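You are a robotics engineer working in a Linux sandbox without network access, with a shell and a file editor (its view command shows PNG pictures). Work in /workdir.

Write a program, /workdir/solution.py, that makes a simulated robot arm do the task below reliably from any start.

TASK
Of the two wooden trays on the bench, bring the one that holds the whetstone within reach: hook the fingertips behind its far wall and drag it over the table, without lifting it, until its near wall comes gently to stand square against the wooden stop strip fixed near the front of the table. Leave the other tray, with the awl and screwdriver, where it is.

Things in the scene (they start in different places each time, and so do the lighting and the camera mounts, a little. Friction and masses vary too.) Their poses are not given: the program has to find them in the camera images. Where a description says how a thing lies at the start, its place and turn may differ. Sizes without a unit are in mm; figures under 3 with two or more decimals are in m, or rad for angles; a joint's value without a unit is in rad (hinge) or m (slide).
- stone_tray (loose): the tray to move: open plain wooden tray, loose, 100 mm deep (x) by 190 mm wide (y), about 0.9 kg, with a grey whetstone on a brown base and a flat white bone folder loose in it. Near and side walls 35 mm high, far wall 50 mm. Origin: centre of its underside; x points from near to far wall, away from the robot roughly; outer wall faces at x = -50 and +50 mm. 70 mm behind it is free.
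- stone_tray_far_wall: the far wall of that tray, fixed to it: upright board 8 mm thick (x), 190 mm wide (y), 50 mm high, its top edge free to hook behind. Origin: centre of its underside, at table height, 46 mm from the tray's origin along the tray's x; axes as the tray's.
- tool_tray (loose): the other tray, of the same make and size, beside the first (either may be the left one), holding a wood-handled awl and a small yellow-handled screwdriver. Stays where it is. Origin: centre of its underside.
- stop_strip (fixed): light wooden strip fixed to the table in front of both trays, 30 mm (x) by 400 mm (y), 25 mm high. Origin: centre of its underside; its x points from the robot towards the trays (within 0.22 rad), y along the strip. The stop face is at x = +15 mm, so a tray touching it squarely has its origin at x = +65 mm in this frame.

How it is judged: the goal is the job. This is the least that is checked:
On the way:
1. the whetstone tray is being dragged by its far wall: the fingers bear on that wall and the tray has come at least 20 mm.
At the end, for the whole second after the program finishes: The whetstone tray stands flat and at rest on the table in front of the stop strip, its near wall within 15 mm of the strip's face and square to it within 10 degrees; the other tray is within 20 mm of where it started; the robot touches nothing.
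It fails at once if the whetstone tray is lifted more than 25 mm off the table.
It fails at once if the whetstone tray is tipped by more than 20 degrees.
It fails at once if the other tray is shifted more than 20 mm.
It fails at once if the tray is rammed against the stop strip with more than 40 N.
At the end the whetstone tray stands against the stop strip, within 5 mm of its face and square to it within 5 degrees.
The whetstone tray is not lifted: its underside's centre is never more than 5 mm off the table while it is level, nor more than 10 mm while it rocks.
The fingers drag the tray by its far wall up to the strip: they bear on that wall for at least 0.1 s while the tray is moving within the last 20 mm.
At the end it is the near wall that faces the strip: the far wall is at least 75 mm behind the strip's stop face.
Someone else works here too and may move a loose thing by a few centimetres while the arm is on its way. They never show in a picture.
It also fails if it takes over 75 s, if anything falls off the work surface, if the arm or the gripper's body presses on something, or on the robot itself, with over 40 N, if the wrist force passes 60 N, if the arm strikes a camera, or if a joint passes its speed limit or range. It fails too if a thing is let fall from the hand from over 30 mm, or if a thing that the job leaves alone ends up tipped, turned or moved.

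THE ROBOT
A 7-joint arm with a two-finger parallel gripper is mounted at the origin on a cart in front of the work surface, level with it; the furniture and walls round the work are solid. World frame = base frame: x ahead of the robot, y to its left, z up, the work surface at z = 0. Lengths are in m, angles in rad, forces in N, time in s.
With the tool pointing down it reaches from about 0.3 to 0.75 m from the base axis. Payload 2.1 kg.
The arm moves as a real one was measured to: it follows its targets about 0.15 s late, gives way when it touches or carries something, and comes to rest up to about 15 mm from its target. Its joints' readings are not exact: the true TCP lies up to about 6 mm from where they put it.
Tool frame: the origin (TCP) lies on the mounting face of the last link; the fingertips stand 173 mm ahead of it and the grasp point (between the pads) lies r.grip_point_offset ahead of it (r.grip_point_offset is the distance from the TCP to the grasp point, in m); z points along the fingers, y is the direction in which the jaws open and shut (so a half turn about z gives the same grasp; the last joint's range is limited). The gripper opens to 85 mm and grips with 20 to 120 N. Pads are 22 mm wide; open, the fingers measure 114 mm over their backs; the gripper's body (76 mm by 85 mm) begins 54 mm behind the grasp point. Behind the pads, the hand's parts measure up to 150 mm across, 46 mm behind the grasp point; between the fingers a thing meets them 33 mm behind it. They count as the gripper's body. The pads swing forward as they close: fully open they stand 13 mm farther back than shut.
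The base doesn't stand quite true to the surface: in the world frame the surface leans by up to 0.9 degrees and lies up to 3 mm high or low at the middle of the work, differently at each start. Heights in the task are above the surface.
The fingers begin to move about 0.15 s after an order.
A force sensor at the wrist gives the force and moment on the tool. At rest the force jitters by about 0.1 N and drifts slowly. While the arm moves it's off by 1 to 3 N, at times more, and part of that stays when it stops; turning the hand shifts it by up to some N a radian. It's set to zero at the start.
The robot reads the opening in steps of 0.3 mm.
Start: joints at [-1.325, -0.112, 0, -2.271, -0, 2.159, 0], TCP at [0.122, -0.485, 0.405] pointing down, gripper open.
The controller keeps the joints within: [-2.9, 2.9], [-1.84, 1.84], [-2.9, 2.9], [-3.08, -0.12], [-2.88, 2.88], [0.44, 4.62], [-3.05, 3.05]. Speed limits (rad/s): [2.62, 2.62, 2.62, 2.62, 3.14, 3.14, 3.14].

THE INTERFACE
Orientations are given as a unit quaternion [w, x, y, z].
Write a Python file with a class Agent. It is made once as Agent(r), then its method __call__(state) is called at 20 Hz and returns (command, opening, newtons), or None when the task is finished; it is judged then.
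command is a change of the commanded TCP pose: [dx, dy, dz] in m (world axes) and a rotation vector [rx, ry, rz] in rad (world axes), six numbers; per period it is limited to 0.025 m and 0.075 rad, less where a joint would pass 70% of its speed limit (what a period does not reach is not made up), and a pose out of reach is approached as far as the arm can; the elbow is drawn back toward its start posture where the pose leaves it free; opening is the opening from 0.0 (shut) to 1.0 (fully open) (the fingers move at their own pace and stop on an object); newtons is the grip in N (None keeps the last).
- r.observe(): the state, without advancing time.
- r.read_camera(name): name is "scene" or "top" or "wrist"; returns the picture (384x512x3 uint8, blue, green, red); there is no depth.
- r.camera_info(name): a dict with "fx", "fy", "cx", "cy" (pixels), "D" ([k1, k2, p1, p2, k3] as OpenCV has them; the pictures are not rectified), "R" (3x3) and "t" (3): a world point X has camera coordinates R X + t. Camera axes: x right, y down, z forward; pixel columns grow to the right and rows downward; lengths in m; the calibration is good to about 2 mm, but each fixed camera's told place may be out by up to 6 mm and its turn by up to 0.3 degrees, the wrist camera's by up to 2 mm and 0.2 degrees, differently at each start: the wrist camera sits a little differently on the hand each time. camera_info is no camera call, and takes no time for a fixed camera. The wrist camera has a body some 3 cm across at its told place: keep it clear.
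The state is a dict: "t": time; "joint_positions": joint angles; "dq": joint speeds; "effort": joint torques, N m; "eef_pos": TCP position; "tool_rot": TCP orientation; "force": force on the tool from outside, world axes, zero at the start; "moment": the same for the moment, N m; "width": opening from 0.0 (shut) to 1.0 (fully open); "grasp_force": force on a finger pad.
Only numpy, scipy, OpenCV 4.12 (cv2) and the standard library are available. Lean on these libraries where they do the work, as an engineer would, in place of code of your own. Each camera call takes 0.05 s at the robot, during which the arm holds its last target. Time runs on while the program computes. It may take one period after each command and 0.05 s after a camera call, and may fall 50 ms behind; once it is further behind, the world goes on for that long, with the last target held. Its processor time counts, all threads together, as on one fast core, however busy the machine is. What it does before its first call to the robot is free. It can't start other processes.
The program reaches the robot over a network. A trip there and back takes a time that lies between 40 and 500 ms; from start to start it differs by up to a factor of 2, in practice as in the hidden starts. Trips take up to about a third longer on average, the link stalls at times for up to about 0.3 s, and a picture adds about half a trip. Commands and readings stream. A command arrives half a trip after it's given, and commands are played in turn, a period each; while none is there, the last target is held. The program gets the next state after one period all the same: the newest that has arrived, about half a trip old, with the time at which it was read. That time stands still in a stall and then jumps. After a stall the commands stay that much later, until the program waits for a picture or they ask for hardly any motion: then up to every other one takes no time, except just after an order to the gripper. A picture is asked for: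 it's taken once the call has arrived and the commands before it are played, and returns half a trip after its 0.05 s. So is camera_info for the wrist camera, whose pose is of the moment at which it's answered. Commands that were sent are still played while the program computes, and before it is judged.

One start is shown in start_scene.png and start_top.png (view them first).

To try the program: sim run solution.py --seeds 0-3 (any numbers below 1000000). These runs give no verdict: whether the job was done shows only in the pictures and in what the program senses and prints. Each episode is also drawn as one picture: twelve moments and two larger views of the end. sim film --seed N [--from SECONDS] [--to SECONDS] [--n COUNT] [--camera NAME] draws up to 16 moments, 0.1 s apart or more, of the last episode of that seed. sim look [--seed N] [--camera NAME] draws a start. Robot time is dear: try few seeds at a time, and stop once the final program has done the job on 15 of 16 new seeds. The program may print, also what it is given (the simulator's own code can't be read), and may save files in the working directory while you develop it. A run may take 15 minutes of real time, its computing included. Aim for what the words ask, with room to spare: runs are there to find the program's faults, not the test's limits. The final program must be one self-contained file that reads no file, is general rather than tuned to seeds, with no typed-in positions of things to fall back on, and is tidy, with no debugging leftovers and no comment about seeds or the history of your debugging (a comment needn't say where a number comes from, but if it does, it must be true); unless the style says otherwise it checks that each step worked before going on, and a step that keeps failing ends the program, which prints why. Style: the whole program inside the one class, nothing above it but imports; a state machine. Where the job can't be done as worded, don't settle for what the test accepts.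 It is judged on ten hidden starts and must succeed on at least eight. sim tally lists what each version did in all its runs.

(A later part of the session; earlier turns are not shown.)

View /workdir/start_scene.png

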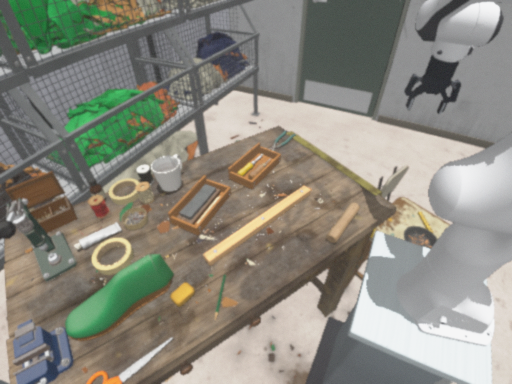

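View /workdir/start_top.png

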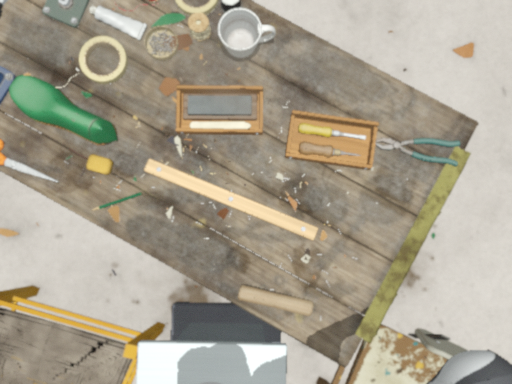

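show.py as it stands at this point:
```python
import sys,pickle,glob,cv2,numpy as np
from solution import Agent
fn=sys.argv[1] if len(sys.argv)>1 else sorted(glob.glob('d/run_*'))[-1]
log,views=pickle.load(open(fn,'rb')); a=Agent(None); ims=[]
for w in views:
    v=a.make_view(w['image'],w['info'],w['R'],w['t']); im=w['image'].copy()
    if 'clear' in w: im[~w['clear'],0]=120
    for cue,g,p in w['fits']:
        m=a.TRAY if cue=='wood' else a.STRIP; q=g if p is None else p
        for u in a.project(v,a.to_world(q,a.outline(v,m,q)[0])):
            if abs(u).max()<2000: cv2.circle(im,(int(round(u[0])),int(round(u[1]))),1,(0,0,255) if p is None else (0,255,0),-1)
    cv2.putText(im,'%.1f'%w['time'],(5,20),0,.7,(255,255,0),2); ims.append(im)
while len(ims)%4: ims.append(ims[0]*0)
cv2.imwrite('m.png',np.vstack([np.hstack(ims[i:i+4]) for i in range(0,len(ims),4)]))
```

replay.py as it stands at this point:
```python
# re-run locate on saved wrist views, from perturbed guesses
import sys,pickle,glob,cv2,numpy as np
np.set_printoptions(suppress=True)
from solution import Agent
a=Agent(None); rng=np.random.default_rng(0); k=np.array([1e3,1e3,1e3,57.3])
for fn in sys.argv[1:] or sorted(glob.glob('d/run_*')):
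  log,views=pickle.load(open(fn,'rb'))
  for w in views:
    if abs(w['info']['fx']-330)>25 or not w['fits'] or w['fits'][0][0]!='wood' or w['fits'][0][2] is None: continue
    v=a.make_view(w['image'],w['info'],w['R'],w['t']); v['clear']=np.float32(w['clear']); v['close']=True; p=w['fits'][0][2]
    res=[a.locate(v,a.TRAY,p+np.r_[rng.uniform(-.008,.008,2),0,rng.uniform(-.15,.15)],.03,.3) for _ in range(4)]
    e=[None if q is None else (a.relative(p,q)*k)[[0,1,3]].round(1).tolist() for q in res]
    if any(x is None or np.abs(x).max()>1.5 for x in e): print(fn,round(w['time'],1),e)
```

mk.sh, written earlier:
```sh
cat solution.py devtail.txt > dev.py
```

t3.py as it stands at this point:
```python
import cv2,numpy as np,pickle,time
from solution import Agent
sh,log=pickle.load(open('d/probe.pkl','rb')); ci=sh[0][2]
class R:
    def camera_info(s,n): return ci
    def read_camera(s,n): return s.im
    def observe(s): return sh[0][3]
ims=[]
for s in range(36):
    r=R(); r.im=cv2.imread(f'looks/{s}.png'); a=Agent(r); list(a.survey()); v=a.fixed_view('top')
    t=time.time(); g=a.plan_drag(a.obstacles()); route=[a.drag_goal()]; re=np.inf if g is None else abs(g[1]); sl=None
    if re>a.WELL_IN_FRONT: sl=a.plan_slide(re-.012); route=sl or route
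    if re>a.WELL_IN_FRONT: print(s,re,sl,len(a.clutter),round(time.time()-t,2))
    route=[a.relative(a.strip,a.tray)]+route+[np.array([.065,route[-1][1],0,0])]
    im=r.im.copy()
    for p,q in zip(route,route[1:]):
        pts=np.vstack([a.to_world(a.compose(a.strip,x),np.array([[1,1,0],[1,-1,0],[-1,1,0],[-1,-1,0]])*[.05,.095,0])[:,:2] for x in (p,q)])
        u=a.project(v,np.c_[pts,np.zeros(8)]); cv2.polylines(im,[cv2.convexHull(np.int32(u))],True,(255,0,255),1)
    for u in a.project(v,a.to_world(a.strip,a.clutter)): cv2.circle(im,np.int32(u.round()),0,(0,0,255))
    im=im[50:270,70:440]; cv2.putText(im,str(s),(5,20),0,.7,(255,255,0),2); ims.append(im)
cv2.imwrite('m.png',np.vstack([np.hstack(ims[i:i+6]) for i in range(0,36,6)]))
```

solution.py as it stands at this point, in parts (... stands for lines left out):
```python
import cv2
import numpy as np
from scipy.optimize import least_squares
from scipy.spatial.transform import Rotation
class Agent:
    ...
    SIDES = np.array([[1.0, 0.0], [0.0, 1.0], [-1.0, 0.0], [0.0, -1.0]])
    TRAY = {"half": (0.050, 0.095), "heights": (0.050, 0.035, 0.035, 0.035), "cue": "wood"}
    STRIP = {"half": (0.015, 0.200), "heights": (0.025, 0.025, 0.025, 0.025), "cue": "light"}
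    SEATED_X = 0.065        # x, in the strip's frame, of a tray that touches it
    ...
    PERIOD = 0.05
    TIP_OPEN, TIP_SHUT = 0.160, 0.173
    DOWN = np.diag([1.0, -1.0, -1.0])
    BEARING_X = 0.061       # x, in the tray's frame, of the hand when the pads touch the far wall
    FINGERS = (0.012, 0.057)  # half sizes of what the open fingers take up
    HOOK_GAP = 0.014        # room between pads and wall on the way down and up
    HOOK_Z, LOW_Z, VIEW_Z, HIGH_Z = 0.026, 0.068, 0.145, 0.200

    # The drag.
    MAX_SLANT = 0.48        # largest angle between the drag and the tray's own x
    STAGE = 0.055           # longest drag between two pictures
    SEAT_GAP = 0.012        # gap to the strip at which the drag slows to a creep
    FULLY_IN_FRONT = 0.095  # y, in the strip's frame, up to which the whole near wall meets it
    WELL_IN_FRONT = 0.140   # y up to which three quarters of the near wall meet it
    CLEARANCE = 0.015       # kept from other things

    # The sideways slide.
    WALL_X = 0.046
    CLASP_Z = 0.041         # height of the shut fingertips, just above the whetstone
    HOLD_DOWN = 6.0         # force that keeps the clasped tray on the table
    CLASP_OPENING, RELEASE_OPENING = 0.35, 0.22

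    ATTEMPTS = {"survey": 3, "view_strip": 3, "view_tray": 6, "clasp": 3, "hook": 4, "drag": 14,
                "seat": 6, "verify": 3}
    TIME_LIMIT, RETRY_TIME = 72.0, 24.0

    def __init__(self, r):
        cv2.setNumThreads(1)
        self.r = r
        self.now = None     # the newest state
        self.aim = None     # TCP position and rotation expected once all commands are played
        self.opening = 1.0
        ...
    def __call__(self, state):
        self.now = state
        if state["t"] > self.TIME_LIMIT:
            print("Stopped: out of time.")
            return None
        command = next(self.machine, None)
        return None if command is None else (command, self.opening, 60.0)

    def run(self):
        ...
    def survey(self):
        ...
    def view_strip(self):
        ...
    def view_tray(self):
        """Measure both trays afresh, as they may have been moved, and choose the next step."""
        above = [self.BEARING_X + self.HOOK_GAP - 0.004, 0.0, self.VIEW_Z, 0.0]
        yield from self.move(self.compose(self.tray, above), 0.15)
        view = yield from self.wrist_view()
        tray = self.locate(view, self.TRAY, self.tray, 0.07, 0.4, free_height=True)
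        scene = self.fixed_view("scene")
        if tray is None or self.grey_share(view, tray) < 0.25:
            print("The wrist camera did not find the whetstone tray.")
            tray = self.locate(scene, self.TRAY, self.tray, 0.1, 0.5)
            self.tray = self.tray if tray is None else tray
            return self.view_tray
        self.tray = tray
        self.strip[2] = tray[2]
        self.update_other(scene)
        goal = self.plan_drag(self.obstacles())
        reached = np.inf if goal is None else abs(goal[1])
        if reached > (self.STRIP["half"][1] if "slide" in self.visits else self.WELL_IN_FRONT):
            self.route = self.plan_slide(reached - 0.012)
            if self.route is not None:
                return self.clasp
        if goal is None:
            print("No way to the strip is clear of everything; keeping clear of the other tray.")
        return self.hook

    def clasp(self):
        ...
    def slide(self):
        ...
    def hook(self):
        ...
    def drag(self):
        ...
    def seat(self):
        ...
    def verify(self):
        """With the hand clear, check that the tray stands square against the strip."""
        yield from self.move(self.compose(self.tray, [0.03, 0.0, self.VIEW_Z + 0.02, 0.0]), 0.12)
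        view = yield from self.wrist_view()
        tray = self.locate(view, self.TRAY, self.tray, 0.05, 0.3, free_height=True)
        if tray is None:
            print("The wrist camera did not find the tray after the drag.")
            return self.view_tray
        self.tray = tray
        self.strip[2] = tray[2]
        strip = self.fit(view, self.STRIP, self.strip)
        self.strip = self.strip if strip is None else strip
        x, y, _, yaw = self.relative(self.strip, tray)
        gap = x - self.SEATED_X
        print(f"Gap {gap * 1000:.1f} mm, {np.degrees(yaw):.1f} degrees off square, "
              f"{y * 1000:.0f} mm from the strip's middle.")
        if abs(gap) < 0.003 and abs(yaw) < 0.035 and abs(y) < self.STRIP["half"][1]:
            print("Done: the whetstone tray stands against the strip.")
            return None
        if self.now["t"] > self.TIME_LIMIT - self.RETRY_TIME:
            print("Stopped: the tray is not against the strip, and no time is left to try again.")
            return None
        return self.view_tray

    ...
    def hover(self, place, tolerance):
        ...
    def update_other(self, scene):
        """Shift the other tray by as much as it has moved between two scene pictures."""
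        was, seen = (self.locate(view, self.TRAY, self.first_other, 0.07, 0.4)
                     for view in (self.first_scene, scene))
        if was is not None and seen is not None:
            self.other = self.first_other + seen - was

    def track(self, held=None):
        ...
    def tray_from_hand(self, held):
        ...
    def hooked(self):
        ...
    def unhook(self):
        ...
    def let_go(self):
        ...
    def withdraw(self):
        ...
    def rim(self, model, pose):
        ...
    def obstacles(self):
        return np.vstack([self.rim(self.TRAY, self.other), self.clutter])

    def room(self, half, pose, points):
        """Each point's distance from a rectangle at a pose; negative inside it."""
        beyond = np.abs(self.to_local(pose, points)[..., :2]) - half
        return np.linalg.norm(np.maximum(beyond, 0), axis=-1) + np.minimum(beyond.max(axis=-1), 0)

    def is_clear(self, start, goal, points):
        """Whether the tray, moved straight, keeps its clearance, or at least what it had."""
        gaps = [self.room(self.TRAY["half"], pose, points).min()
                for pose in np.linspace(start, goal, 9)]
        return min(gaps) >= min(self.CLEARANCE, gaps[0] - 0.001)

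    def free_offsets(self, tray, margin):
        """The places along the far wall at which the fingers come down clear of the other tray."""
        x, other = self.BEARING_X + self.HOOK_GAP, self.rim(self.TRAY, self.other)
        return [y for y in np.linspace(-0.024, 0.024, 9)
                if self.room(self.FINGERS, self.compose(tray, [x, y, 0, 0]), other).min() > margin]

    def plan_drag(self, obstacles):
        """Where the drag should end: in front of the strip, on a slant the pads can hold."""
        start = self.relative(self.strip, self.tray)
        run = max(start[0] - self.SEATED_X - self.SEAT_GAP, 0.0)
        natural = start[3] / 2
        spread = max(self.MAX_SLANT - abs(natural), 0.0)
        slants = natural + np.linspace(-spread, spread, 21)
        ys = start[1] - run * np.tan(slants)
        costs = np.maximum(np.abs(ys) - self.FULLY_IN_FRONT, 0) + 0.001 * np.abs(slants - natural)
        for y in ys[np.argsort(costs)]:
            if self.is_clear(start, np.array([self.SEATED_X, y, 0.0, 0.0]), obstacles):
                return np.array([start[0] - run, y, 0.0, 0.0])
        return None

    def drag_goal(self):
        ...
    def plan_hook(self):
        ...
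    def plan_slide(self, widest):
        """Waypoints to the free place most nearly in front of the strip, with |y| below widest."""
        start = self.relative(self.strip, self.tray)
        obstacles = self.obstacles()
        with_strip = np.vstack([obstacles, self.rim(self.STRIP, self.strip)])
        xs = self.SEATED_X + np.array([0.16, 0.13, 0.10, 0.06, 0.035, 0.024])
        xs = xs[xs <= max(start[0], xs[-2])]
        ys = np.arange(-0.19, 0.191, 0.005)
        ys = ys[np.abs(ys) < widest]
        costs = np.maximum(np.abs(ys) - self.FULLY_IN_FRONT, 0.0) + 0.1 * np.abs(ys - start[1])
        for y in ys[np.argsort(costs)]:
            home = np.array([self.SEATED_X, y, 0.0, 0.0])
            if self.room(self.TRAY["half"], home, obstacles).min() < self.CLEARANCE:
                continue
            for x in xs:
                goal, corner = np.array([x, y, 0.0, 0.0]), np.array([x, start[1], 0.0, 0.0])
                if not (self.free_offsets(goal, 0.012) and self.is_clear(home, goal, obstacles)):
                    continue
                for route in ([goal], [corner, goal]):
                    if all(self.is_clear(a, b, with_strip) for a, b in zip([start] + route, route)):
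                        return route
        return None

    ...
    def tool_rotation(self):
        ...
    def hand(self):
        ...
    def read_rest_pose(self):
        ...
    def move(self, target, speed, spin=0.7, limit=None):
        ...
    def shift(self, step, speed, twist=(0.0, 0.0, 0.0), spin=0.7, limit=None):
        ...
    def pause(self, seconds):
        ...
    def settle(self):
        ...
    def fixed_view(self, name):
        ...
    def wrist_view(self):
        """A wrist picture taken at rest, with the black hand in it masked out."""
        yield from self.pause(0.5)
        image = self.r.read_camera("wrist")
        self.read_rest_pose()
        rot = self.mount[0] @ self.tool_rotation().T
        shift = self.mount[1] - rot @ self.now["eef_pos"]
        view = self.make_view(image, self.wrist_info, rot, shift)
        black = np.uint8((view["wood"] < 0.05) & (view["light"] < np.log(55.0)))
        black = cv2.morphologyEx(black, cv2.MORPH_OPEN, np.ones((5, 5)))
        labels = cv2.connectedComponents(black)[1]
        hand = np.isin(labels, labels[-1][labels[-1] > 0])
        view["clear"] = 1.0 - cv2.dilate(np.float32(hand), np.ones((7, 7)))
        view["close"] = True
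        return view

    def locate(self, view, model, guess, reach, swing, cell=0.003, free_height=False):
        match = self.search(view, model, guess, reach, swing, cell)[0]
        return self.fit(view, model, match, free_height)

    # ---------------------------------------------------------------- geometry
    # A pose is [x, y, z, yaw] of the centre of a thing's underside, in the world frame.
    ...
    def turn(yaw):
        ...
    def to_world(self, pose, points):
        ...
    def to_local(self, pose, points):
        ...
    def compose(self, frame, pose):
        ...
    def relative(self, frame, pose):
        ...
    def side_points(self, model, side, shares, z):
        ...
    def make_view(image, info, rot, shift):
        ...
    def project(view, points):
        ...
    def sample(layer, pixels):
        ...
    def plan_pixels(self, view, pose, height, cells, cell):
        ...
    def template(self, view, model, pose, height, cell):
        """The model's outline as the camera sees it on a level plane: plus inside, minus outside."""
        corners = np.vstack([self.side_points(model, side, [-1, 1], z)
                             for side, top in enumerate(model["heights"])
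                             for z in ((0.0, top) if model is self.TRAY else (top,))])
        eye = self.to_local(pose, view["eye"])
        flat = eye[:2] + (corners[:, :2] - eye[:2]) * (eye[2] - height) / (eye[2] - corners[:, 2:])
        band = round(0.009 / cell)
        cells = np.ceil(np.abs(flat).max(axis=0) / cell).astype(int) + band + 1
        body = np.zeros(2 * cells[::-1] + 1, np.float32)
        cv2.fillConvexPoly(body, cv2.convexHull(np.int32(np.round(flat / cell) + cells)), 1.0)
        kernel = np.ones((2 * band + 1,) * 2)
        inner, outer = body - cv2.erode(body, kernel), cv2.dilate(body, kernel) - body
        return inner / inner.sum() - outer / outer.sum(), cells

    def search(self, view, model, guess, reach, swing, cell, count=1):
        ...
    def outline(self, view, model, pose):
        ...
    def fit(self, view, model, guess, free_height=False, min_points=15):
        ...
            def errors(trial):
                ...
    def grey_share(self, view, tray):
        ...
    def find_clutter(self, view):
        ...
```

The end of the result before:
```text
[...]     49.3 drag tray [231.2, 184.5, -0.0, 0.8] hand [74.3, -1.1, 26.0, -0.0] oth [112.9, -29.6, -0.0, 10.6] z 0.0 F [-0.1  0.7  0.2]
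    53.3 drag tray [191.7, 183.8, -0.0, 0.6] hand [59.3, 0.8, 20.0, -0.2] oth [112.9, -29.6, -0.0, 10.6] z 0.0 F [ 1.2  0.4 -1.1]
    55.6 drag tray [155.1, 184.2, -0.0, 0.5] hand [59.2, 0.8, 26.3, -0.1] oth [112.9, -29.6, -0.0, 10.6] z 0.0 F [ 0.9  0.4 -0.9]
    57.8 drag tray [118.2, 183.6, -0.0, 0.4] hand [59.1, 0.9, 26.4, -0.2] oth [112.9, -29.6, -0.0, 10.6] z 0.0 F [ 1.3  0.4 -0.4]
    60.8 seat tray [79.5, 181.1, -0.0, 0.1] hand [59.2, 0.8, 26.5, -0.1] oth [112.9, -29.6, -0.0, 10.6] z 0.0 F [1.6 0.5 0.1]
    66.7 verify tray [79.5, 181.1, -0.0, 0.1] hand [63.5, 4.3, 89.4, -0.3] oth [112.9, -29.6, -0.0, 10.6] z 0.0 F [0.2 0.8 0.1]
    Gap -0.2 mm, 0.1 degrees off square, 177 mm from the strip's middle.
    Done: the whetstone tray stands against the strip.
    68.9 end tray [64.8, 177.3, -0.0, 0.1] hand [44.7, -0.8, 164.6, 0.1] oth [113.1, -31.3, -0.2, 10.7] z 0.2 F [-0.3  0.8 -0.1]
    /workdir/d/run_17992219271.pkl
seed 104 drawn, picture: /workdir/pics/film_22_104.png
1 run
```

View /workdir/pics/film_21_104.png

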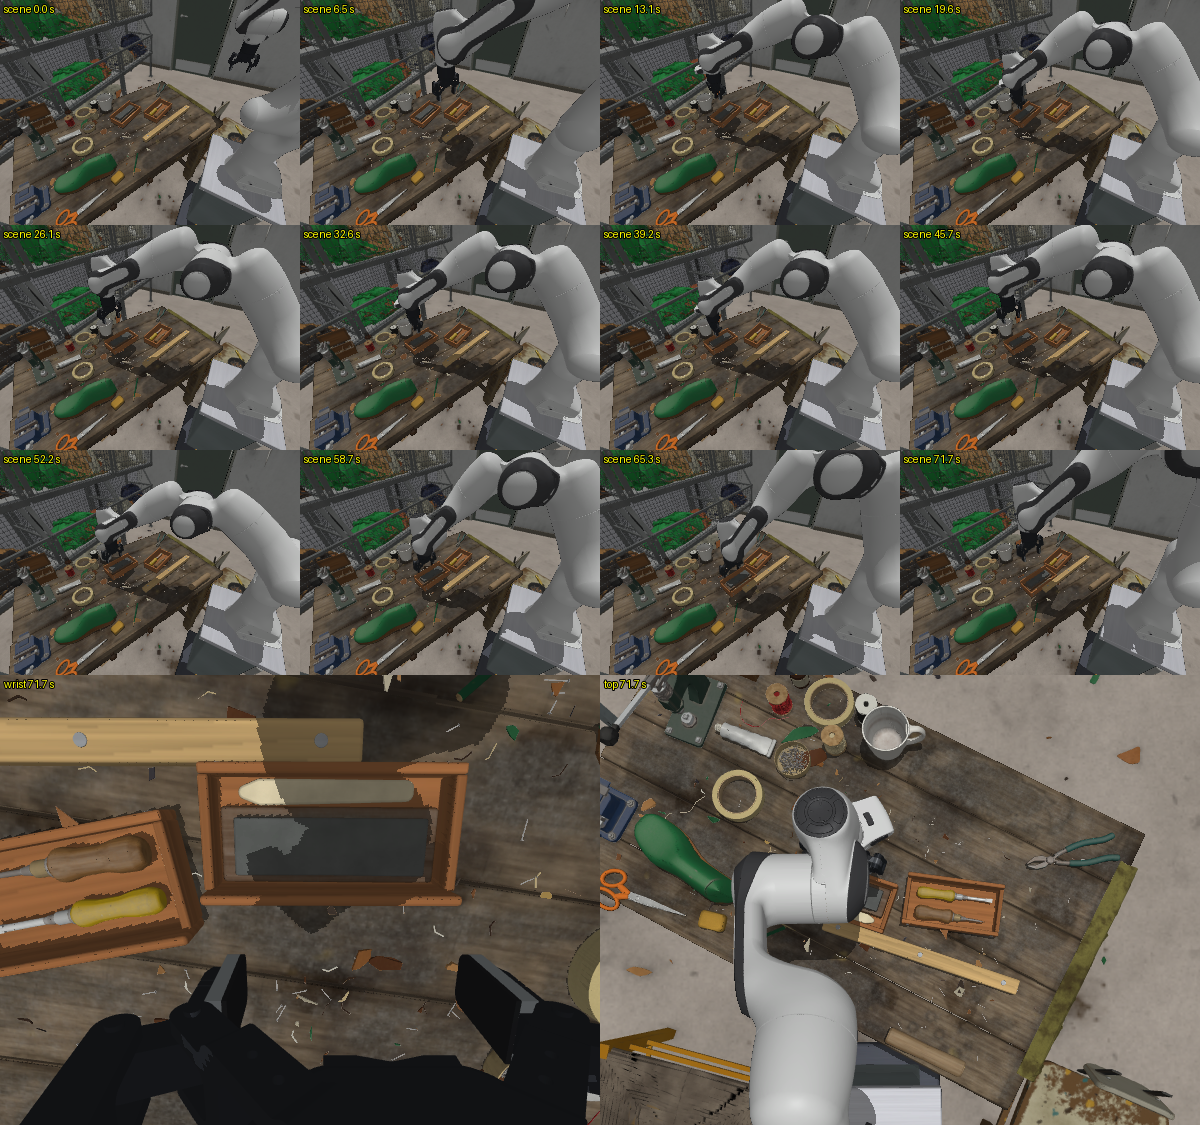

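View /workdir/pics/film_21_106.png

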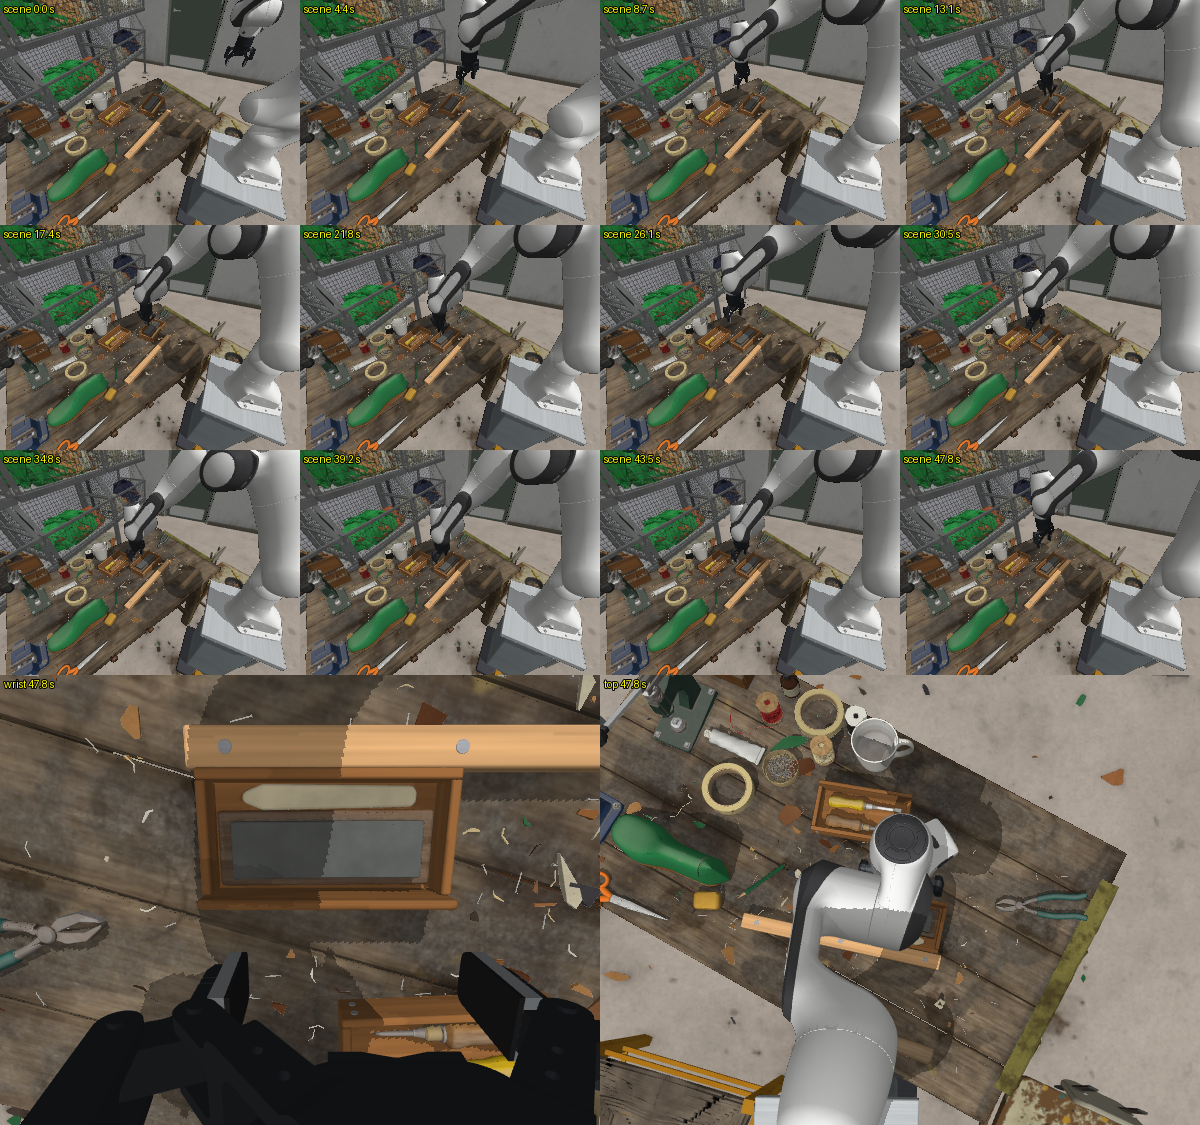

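```bash
cd /workdir; python3 - <<'E'
s=open('solution.py').read()
def rep(a,b):
    global s
    assert s.count(a)==1,(a,s.count(a)); s=s.replace(a,b)
rep("""    CLEARANCE = 0.015       # kept from other things
""","""    CLEARANCE = 0.015       # kept from other things
    TIGHT = 0.008           # the least a drag accepts where there is no more room
""")
rep("    TIME_LIMIT, RETRY_TIME = 72.0, 24.0\n","    TIME_LIMIT = 73.0\n    RETRY_TIME, SLIDE_TIME = 25.0, 45.0  # time that must be left to drag again, or to slide first\n")
rep("""        if reached > (self.STRIP["half"][1] if "slide" in self.visits else self.WELL_IN_FRONT):
""","""        accepted = self.STRIP["half"][1] if "slide" in self.visits else self.WELL_IN_FRONT
        if reached > accepted and self.now["t"] < self.TIME_LIMIT - self.SLIDE_TIME:
""")
rep("def is_clear(self, start, goal, points):","def is_clear(self, start, goal, points, margin=CLEARANCE):")
rep("keeps its clearance, or","keeps a margin from points, or")
rep("min(self.CLEARANCE, gaps[0] - 0.001)","min(margin, gaps[0] - 0.001)")
rep("""        for y in ys[np.argsort(costs)]:
            if self.is_clear(start, np.array([self.SEATED_X, y, 0.0, 0.0]), obstacles):
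                return np.array([start[0] - run, y, 0.0, 0.0])
""","""        for margin in (self.CLEARANCE, self.TIGHT):
            for y in ys[np.argsort(costs)]:
                if self.is_clear(start, np.array([self.SEATED_X, y, 0.0, 0.0]), obstacles, margin):
                    return np.array([start[0] - run, y, 0.0, 0.0])
""")
rep("The model's outline as the camera sees it on a level plane: plus inside, minus outside.","The model's outline as seen on a level plane: plus inside, minus outside.")
open('solution.py','w').write(s)
E
python3 t3.py; sim run solution.py --seeds 104;  sim run solution.py --seeds 200-207
```

```text
7 0.25084790537545437 [array([0.089, 0.16 , 0.   , 0.   ])] 261 0.02
8 inf [array([0.125, 0.095, 0.   , 0.   ])] 279 0.06
18 0.1986470725990956 [array([0.1  , 0.095, 0.   , 0.   ])] 347 0.0
19 0.24087125243011306 [array([0.089     , 0.26203197, 0.        , 0.        ]), array([ 0.089, -0.03 ,  0.   ,  0.   ])] 250 0.03
31 inf None 539 0.25
34 0.18981713886077733 [array([0.089, 0.17 , 0.   , 0.   ])] 284 0.02
seed 104: ran (71.57 s, 0.58 s of it while the program computed)
  peaks (forces smoothed over 0.04 s; joint_speed as a share of its limit): {'wrist_N': 7.56, 'joint_speed': 0.31}
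  printed:
    Gap 0.0 mm, -0.1 degrees off square, 178 mm from the strip's middle.
    Done: the whetstone tray stands against the strip.
seed 104 drawn, picture: /workdir/pics/film_23_104.png
1 run
seed 200: ran (65.69 s, 0.38 s of it while the program computed)
  peaks (forces smoothed over 0.04 s; joint_speed as a share of its limit): {'wrist_N': 6.21, 'joint_speed': 0.23}
  printed:
    Gap -1.2 mm, 0.7 degrees off square, 278 mm from the strip's middle.
    Gap -1.3 mm, 0.8 degrees off square, 278 mm from the strip's middle.
    Gap -1.6 mm, 0.9 degrees off square, 278 mm from the strip's middle.
    Stopped: the tray is not against the strip, and no time is left to try again.
seed 201: ran (32.03 s, 0.23 s of it while the program computed)
  peaks (forces smoothed over 0.04 s; joint_speed as a share of its limit): {'wrist_N': 7.92, 'joint_speed': 0.2}
  printed:
    Gap 0.6 mm, -0.7 degrees off square, -96 mm from the strip's middle.
    Done: the whetstone tray stands against the strip.
seed 202: ran (31.49 s, 0.28 s of it while the program computed)
  peaks (forces smoothed over 0.04 s; joint_speed as a share of its limit): {'wrist_N': 5.72, 'joint_speed': 0.2}
  printed:
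    Gap 0.4 mm, -0.3 degrees off square, 65 mm from the strip's middle.
    Done: the whetstone tray stands against the strip.
seed 203: ran (31.52 s, 0.26 s of it while the program computed)
  peaks (forces smoothed over 0.04 s; joint_speed as a share of its limit): {'wrist_N': 5.68, 'joint_speed': 0.19}
  printed:
    Gap -0.3 mm, 0.2 degrees off square, 92 mm from the strip's middle.
    Done: the whetstone tray stands against the strip.
seed 204: ran (56.46 s, 0.37 s of it while the program computed)
  peaks (forces smoothed over 0.04 s; joint_speed as a share of its limit): {'wrist_N': 9.32, 'joint_speed': 0.31}
  printed:
    Gap -0.0 mm, 0.2 degrees off square, 91 mm from the strip's middle.
    Done: the whetstone tray stands against the strip.
seed 205: ran (29.18 s, 0.37 s of it while the program computed)
  peaks (forces smoothed over 0.04 s; joint_speed as a share of its limit): {'wrist_N': 8.18, 'joint_speed': 0.21}
  printed:
    Gap 0.0 mm, -0.4 degrees off square, -30 mm from the strip's middle.
    Done: the whetstone tray stands against the strip.
seed 206: ran (35.18 s, 0.19 s of it while the program computed)
  peaks (forces smoothed over 0.04 s; joint_speed as a share of its limit): {'wrist_N': 7.33, 'joint_speed': 0.21}
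  printed:
    Gap -0.9 mm, -0.1 degrees off square, -81 mm from the strip's middle.
    Done: the whetstone tray stands against the strip.
seed 207: ran (30.52 s, 0.29 s of it while the program computed)
  peaks (forces smoothed over 0.04 s; joint_speed as a share of its limit): {'wrist_N': 6.73, 'joint_speed': 0.25}
  printed:
    Gap -0.2 mm, 0.3 degrees off square, 136 mm from the strip's middle.
    Done: the whetstone tray stands against the strip.
seed 200 drawn, picture: /workdir/pics/film_31_200.png
seed 201 drawn, picture: /workdir/pics/film_31_201.png
seed 202 drawn, picture: /workdir/pics/film_31_202.png
seed 203 drawn, picture: /workdir/pics/film_31_203.png
seed 204 drawn, picture: /workdir/pics/film_31_204.png
seed 205 drawn, picture: /workdir/pics/film_31_205.png
seed 206 drawn, picture: /workdir/pics/film_31_206.png
seed 207 drawn, picture: /workdir/pics/film_31_207.png
8 run
```

```bash
cd /workdir; cat > t8.py <<'E'
import numpy as np,pickle,cv2
from solution import Agent
np.set_printoptions(suppress=True,precision=4)
log,views=pickle.load(open('d/run_17992219271.pkl','rb')); a=Agent(None)
top=views[1]; v=a.make_view(top['image'],top['info'],top['R'],top['t'])
a.strip=[p for c,g,p in top['fits'] if c=='light'][0]; T=[p for c,g,p in top['fits'] if c=='wood' and p is not None]
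T.sort(key=lambda p:-a.grey_share(v,p)); a.tray,a.other=T; a.clutter=a.find_clutter(v)
a.strip=np.zeros(4); a.other=np.array([.1129,-.0294,0,10.5/57.3])
for t in ([.2281,.1455,0,13.4/57.3],[.2318,.1793,0,1.9/57.3]):
  a.tray=np.array(t); print(a.plan_drag(a.obstacles()),a.plan_slide(np.inf))
for y in (.17,.175,.18,.185,.19): print(y,[round(a.room(a.TRAY['half'],np.array([x,y,0,0]),P).min(),4) for x in (.065,.15,.23) for P in (a.clutter,a.rim(a.TRAY,a.other))])
E
python3 t8.py; f=$(sim look --seed 200 --camera top | awk '{print $2}'); cp $f looks/200.png; cp $f z.png
```

View /workdir/z.png

View /workdir/pics/film_31_200.png

```text
None [array([0.225, 0.185, 0.   , 0.   ])]
[0.077  0.2057 0.     0.    ] [array([0.225, 0.185, 0.   , 0.   ])]
0.17 [np.float64(0.236), np.float64(0.0074), np.float64(0.1756), np.float64(0.0019), np.float64(0.1146), np.float64(0.035)]
0.175 [np.float64(0.2328), np.float64(0.0122), np.float64(0.173), np.float64(0.0069), np.float64(0.111), np.float64(0.0359)]
0.18 [np.float64(0.2296), np.float64(0.0171), np.float64(0.1706), np.float64(0.0119), np.float64(0.1076), np.float64(0.0372)]
0.185 [np.float64(0.2265), np.float64(0.022), np.float64(0.1678), np.float64(0.0169), np.float64(0.1039), np.float64(0.0391)]
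0.19 [np.float64(0.2234), np.float64(0.0269), np.float64(0.1639), np.float64(0.0219), np.float64(0.1004), np.float64(0.0415)]
```

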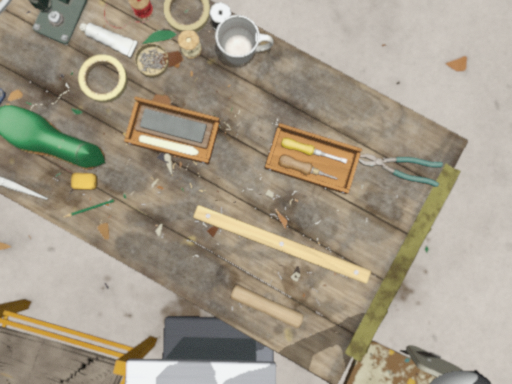

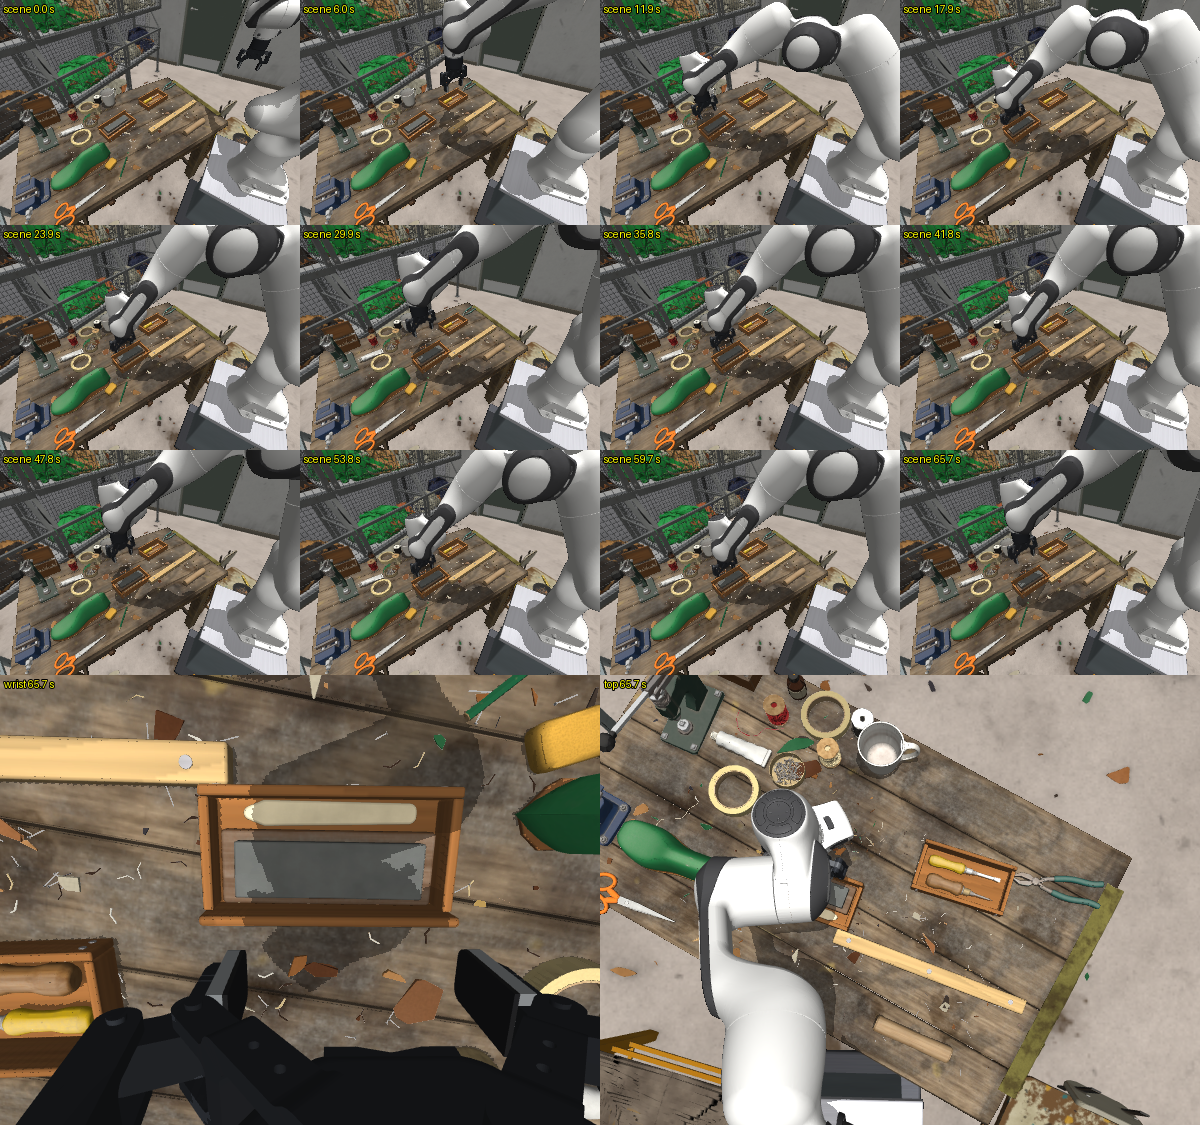

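```bash
cd /workdir; python3 - <<'E'
s=open('solution.py').read()
def rep(a,b):
    global s
    assert s.count(a)==1,(a,s.count(a)); s=s.replace(a,b)
def between(a,b,new):
    global s
    i=s.index(a); j=s.index(b,i); s=s[:i]+new+s[j:]
rep("TIGHT = 0.008 ","TIGHT = 0.009 ")
rep("    def plan_drag(self",'''    def overhang_cost(self, ys):
        """The near wall's overhang past the strip's end, weighed more as its middle gets there."""
        return (np.maximum(np.abs(ys) - self.FULLY_IN_FRONT, 0.0)
                + 3.0 * np.maximum(np.abs(ys) - (self.STRIP["half"][1] - 0.015), 0.0))

    def plan_drag(self''')
between("        costs = np.maximum(np.abs(ys) - self.FULLY_IN_FRONT, 0) + 0.001","        return None\n\n    def drag_goal",'''        costs = self.overhang_cost(ys) + 0.001 * np.abs(slants - natural)
        options = [(cost + extra, y, margin) for cost, y in zip(costs, ys)
                   for extra, margin in ((0.0, self.CLEARANCE), (0.012, self.TIGHT))]
        for _, y, margin in sorted(options):
            if self.is_clear(start, np.array([self.SEATED_X, y, 0.0, 0.0]), obstacles, margin):
                return np.array([start[0] - run, y, 0.0, 0.0])
''')
rep("np.arange(-0.19, 0.191, 0.005)","np.arange(-0.27, 0.271, 0.005)")
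rep("costs = np.maximum(np.abs(ys) - self.FULLY_IN_FRONT, 0.0) + 0.1 *","costs = self.overhang_cost(ys) + 0.1 *")
rep("""        if abs(gap) < 0.003 and abs(yaw) < 0.035 and abs(y) < self.STRIP["half"][1]:
            print("Done: the whetstone tray stands against the strip.")
""","""        if abs(gap) < 0.003 and abs(yaw) < 0.035:
            if abs(y) < self.STRIP["half"][1]:
                print("Done: the whetstone tray stands against the strip.")
            else:
                print("Stopped: no free place was found with half the near wall on the strip.")
""")
open('solution.py','w').write(s)
E
python3 t8.py | head -2; sed -i 's/for s in range(36):/for s in list(range(35))+[200]:/' t3.py; python3 t3.py; sh mk.sh; sim run dev.py --seeds 104,200
```

```text
None [array([0.225, 0.185, 0.   , 0.   ])]
[0.077  0.1767 0.     0.    ] [array([0.225, 0.185, 0.   , 0.   ])]
7 0.25084790537545437 [array([0.089, 0.16 , 0.   , 0.   ])] 261 0.02
8 inf [array([0.125, 0.095, 0.   , 0.   ])] 279 0.06
18 0.1986470725990956 [array([0.1  , 0.095, 0.   , 0.   ])] 347 0.01
19 0.24087125243011306 [array([0.089     , 0.26203197, 0.        , 0.        ]), array([ 0.089, -0.03 ,  0.   ,  0.   ])] 250 0.04
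31 inf None 539 0.37
34 0.18981713886077733 [array([0.089, 0.17 , 0.   , 0.   ])] 284 0.02
200 0.2732601674983305 [array([0.125, 0.205, 0.   , 0.   ])] 233 0.22
seed 104: ran (54.75 s, 0.54 s of it while the program computed)
  peaks (forces smoothed over 0.04 s; joint_speed as a share of its limit): {'wrist_N': 5.02, 'joint_speed': 0.31}
  printed:
    1.7 view_strip tray [226.8, 146.1, 0.0, 13.6] hand [-497.8, -477.5, 244.3, -70.5] oth [112.7, -29.5, 0.0, 10.6] z -0.0 F [ 0.  -0.  -0.1]
    6.2 view_tray tray [226.8, 146.1, 0.0, 13.6] hand [-173.7, 19.5, 230.5, -13.1] oth [112.7, -29.5, 0.0, 10.6] z 0.0 F [-0.2  0.9 -0.1]
    9.4 clasp tray [228.1, 145.5, 0.0, 13.4] hand [72.7, -0.5, 144.8, -0.9] oth [112.8, -29.6, 0.2, 10.7] z -0.2 F [-0.5  0.6  0.1]
    18.7 slide tray [225.3, 150.9, -0.0, 13.1] hand [45.9, -0.1, 54.6, 90.0] oth [112.8, -29.6, 0.2, 10.7] z -0.2 F [-3.4  0.6  2.5]
    22.6 view_tray tray [227.9, 181.3, -0.0, 2.0] hand [55.1, 3.5, 87.3, 89.5] oth [112.8, -29.6, 0.2, 10.7] z -0.2 F [-1.   0.3  0. ]
    26.4 hook tray [231.9, 179.3, 0.0, 1.9] hand [65.4, 5.0, 144.7, -0.1] oth [112.8, -29.6, -0.2, 10.6] z 0.2 F [-0.   0.6 -0.1]
    33.7 drag tray [231.6, 179.3, -0.0, 2.3] hand [75.2, -0.9, 26.9, -0.1] oth [112.9, -29.6, -0.2, 10.7] z 0.2 F [-0.2  0.5  0.1]
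    37.7 drag tray [192.7, 178.2, -0.0, 1.5] hand [59.5, 0.9, 19.1, -0.2] oth [112.9, -29.6, -0.2, 10.7] z 0.2 F [ 1.4  0.6 -1.2]
    40.0 drag tray [155.6, 178.1, -0.0, 1.2] hand [59.3, 1.0, 26.1, -0.2] oth [112.9, -29.6, -0.2, 10.7] z 0.2 F [ 1.1  0.6 -0.5]
    42.2 drag tray [118.0, 184.2, -0.0, 0.7] hand [59.3, -5.8, 26.3, -0.2] oth [112.9, -29.6, -0.2, 10.7] z 0.2 F [ 1.1  0.5 -0.7]
    45.2 seat tray [79.2, 180.9, -0.0, 0.1] hand [59.3, -5.1, 26.4, -0.1] oth [112.9, -29.6, -0.2, 10.7] z 0.2 F [ 1.4  0.6 -0.2]
    51.0 verify tray [79.2, 180.9, -0.0, 0.1] hand [64.1, -1.8, 89.1, -0.3] oth [112.9, -29.6, -0.2, 10.7] z 0.2 F [-0.   0.6  0.1]
    Gap 0.1 mm, 0.0 degrees off square, 171 mm from the strip's middle.
    Done: the whetstone tray stands against the strip.
    53.2 end tray [65.1, 170.6, -0.0, 0.0] hand [45.2, 5.5, 164.8, 0.5] oth [113.1, -31.6, 0.1, 10.7] z -0.1 F [-0.1  0.7  0.1]
    /workdir/d/run_17992224101.pkl
seed 200: ran (52.17 s, 0.62 s of it while the program computed)
  peaks (forces smoothed over 0.04 s; joint_speed as a share of its limit): {'wrist_N': 7.64, 'joint_speed': 0.31}
  printed:
    1.6 view_strip tray [148.6, 311.8, -0.0, 6.3] hand [-381.2, -663.5, 244.3, -62.9] oth [199.4, -0.0, -0.0, 3.0] z -0.0 F [0.  0.  0.1]
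    5.7 view_tray tray [148.6, 311.8, -0.0, 6.3] hand [-109.9, -178.8, 230.4, -6.0] oth [199.4, -0.0, -0.0, 3.0] z -0.0 F [ 0.  -0.4 -0.1]
    9.0 clasp tray [148.0, 311.7, 0.0, 6.6] hand [75.0, -2.7, 143.0, -0.2] oth [199.2, -0.1, -1.2, 2.9] z 1.2 F [0.2 0.2 0.2]
    18.2 slide tray [147.1, 316.2, 0.0, 6.1] hand [46.3, 0.9, 55.7, 90.0] oth [199.2, -0.1, -1.2, 2.9] z 1.2 F [-3.8  0.   5.1]
    25.2 view_tray tray [126.4, 204.4, 0.0, 0.1] hand [44.5, -2.1, 85.6, 90.1] oth [199.2, -0.1, -1.2, 2.9] z 1.2 F [ 0.2 -0.  -0.1]
    29.0 hook tray [127.1, 202.9, 0.0, -0.5] hand [72.3, 0.5, 144.0, 2.1] oth [199.3, 1.2, -0.8, 2.9] z 0.8 F [-0.2  0.1 -0.1]
    36.1 drag tray [126.6, 209.5, 0.0, -0.1] hand [75.2, 5.8, 26.5, -0.0] oth [199.1, 1.1, -0.8, 2.9] z 0.8 F [-0.  -0.2 -0.3]
    41.0 drag tray [87.3, 187.6, 0.0, -0.1] hand [60.8, 8.3, 18.7, -0.5] oth [199.1, 1.1, -0.8, 2.9] z 0.8 F [ 1.7  0.4 -1.2]
    42.8 seat tray [77.1, 185.3, 0.0, -0.3] hand [60.9, 4.8, 25.9, -0.3] oth [199.1, 1.1, -0.8, 2.9] z 0.8 F [ 1.2 -0.6 -1.4]
    48.4 verify tray [77.1, 185.3, 0.0, -0.3] hand [67.0, 6.2, 88.1, 0.0] oth [199.1, 1.1, -0.8, 2.9] z 0.8 F [ 0.1  0.  -0. ]
    Gap -0.7 mm, 0.1 degrees off square, 180 mm from the strip's middle.
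    Done: the whetstone tray stands against the strip.
    50.5 end tray [64.3, 180.3, -0.0, 0.1] hand [42.0, 3.0, 166.2, 0.1] oth [198.8, -0.7, 0.8, 3.0] z -0.8 F [ 0.1 -0.  -0.1]
    /workdir/d/run_17992224112.pkl
seed 104 drawn, picture: /workdir/pics/film_33_104.png
seed 200 drawn, picture: /workdir/pics/film_33_200.png
2 run
```

```bash
cd /workdir; python3 show.py d/run_17992224101.pkl; python3 - <<'E'
import cv2,pickle,numpy as np
log,views=pickle.load(open('d/run_17992224101.pkl','rb')); print([round(w['time'],1) for w in views])
m=cv2.imread('m.png'); cv2.imwrite('z.png',m[384*2:])
E
```

View /workdir/z.png

```text
[0.2, 0.2, 6.2, 9.4, 9.4, 14.8, 26.4, 26.4, 29.4, 31.0, 33.7, 33.7, 37.7, 40.0, 42.2, 45.2, 53.2]
```

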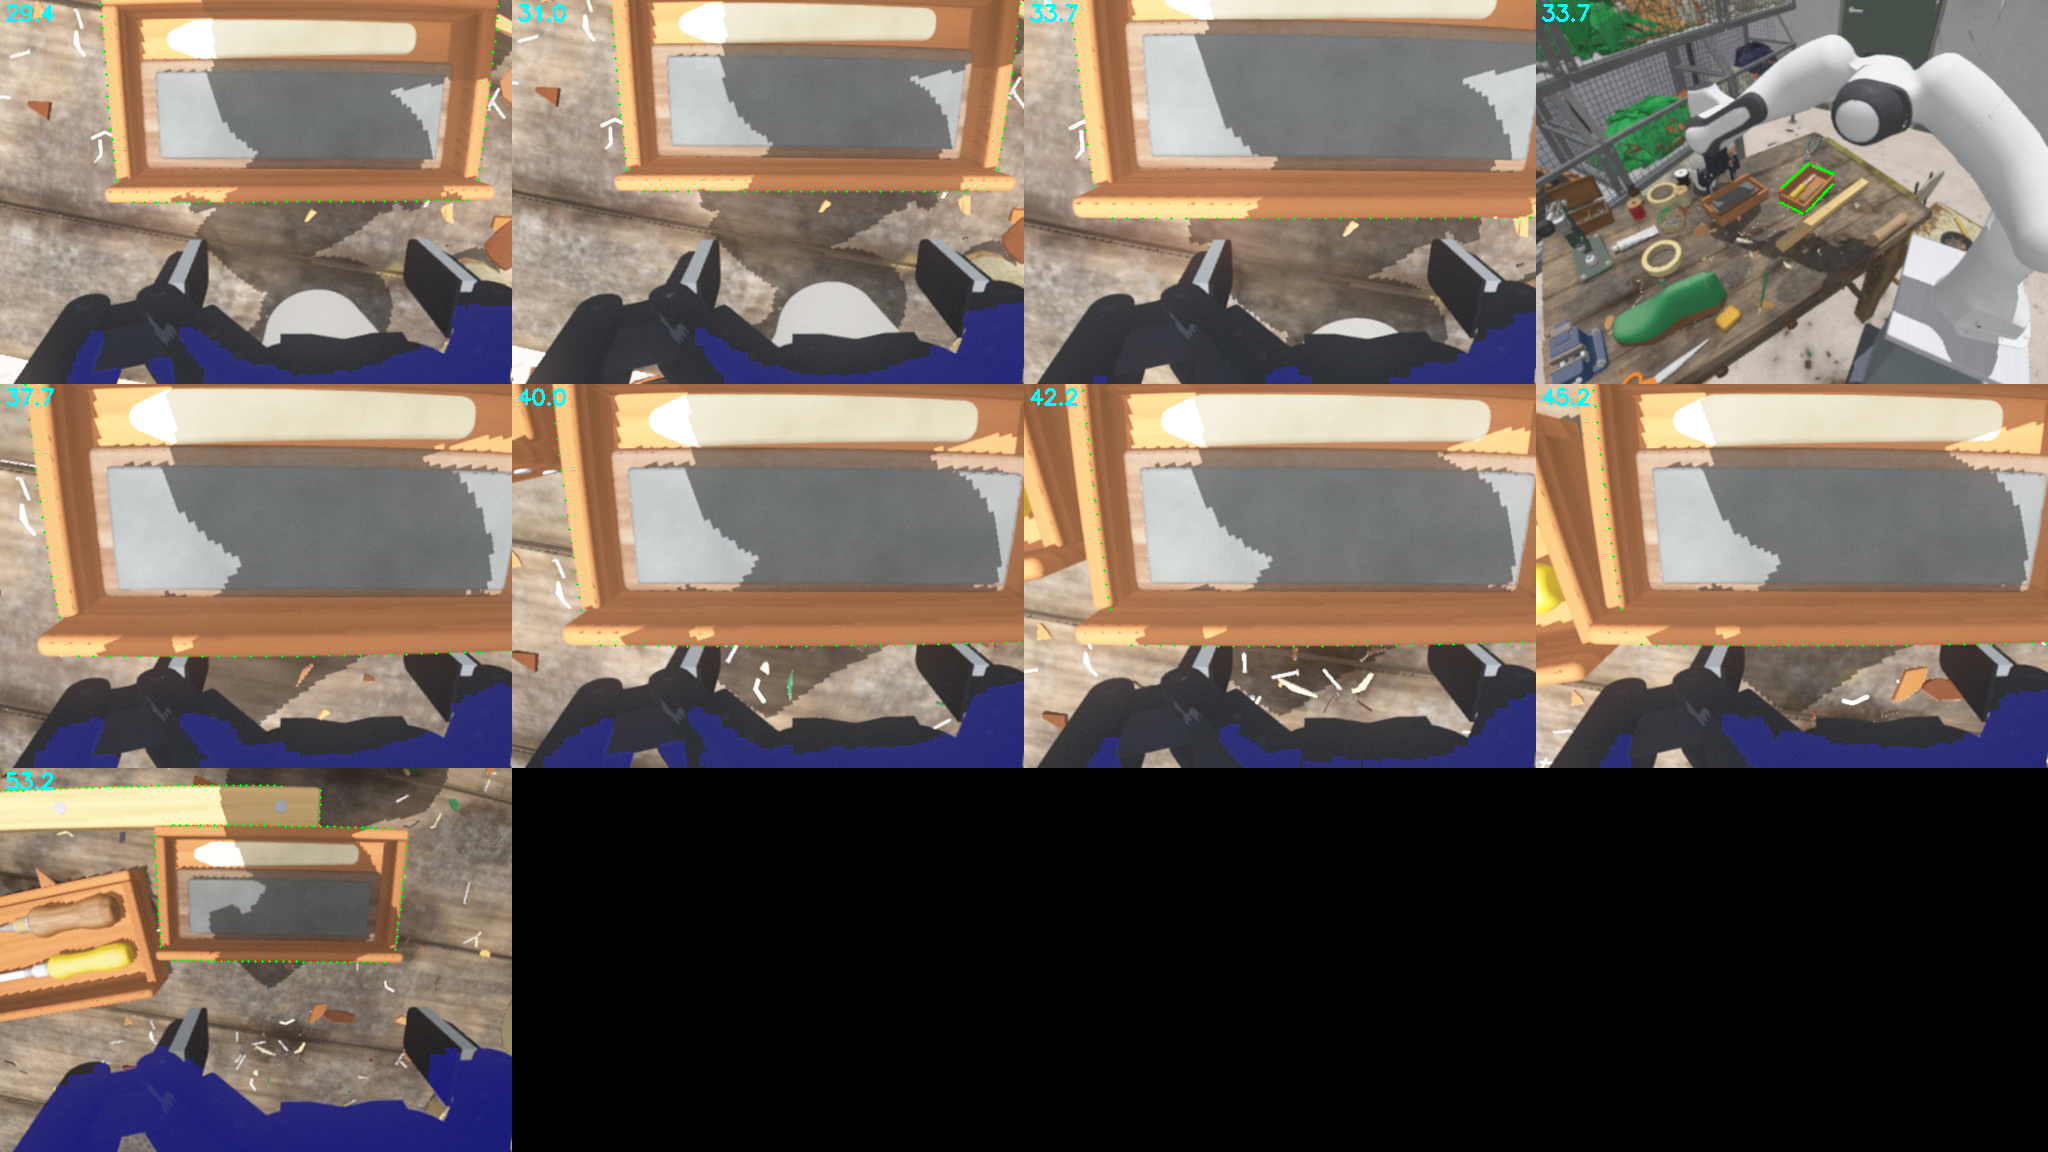

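```bash
cd /workdir; python3 - <<'E'
s=open('solution.py').read()
def rep(a,b):
    global s
    assert s.count(a)==1,(a,s.count(a)); s=s.replace(a,b)
def between(a,b,new):
    global s
    i=s.index(a); j=s.index(b,i); s=s[:i]+new+s[j:]
between("        black = np.uint8(","    def locate(",'''        view["clear"], view["close"] = self.clear_part(view), True
        return view

    def clear_part(self, view):
        """The part of a wrist picture that shows neither the black hand nor the other tray."""
        black = np.uint8((view["wood"] < 0.05) & (view["light"] < np.log(75.0)))
        black = cv2.morphologyEx(black, cv2.MORPH_OPEN, np.ones((5, 5)))
        labels = cv2.connectedComponents(black)[1]
        hidden = np.float32(np.isin(labels, labels[-1][labels[-1] > 0]))
        rim = self.to_world(self.strip, self.rim(self.TRAY, self.other))
        box = np.vstack([rim, rim + [0.0, 0.0, min(self.TRAY["heights"])]])
        rays = box @ view["R"].T + view["t"]
        box = box[np.linalg.norm(rays[:, :2], axis=1) < 1.5 * rays[:, 2]]
        if len(box) > 2:
            cv2.fillConvexPoly(hidden, cv2.convexHull(np.int32(self.project(view, box))), 1.0)
        return 1.0 - cv2.dilate(hidden, np.ones((7, 7)))

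''')
rep("A wrist picture taken at rest, with the black hand in it masked out.","A wrist picture taken at rest.")
rep("""        if was is not None and seen is not None:
            self.other = self.first_other + seen - was
""","""        if was is None or seen is None:
            return False
        self.other = self.first_other + seen - was
        return True
""")
rep("Shift the other tray by as much as it has moved between two scene pictures.","Shift the other tray by as much as it has moved in the scene camera; False if unseen.")
rep("""        x, y, _, yaw = self.relative(self.strip, tray)
""","""        if self.update_other(self.fixed_view("scene")):
            moved = np.linalg.norm((self.other - self.first_other)[:2])
            print(f"The other tray is {moved * 1000:.0f} mm from where it started.")
        x, y, _, yaw = self.relative(self.strip, tray)
""")
open('solution.py','w').write(s)
E
awk 'length>100{print FILENAME": "FNR": "$0}' solution.py
cat > replay.py <<'E'
import sys,pickle,glob,cv2,numpy as np
from solution import Agent
a=Agent(None); k=np.array([1e3,1e3,1e3,57.3]); n=0
for fn in sorted(glob.glob('d/run_*'))[2:]:
  log,views=pickle.load(open(fn,'rb'))
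  top=[w for w in views if w['info']['fx']>500][0]; v=a.make_view(top['image'],top['info'],top['R'],top['t'])
  s0=[p for c,g,p in top['fits'] if c=='light'][0]; T=sorted([p for c,g,p in top['fits'] if c=='wood' and p is not None],key=lambda p:a.grey_share(v,p))
  a.strip=log[-1][3]; a.other=a.compose(a.strip,a.relative(s0,T[0]))
  for w in views:
    if abs(w['info']['fx']-330)>25: continue
    v=a.make_view(w['image'],w['info'],w['R'],w['t']); v['clear']=a.clear_part(v); v['close']=True
    for c,g,p in w['fits']:
      if p is None: continue
      m=a.TRAY if c=='wood' else a.STRIP; free=abs(g[2]-p[2])>1e-5; n+=1
      q=a.fit(v,m,g,free)
      if c=='light' or free: q=a.locate(v,m,g,.021 if c=='light' else .06,.04 if c=='light' else .3,free_height=free)
      e=None if q is None else (a.relative(p,q)*k).round(1)
      if e is None or abs(e).max()>1: print(fn,round(w['time'],1),c,e)
print(n)
E
python3 replay.py
```

```text
d/run_17992212789.pkl 20.9 wood [-0.  -1.7  0.   0.1]
d/run_17992224101.pkl 42.2 wood [-0.  -6.7  0.   0.1]
d/run_17992224101.pkl 45.2 wood [ 0.  -5.9  0.   0.1]
d/run_17992224112.pkl 36.1 wood [ 0.  -6.1  0.  -0. ]
144
```

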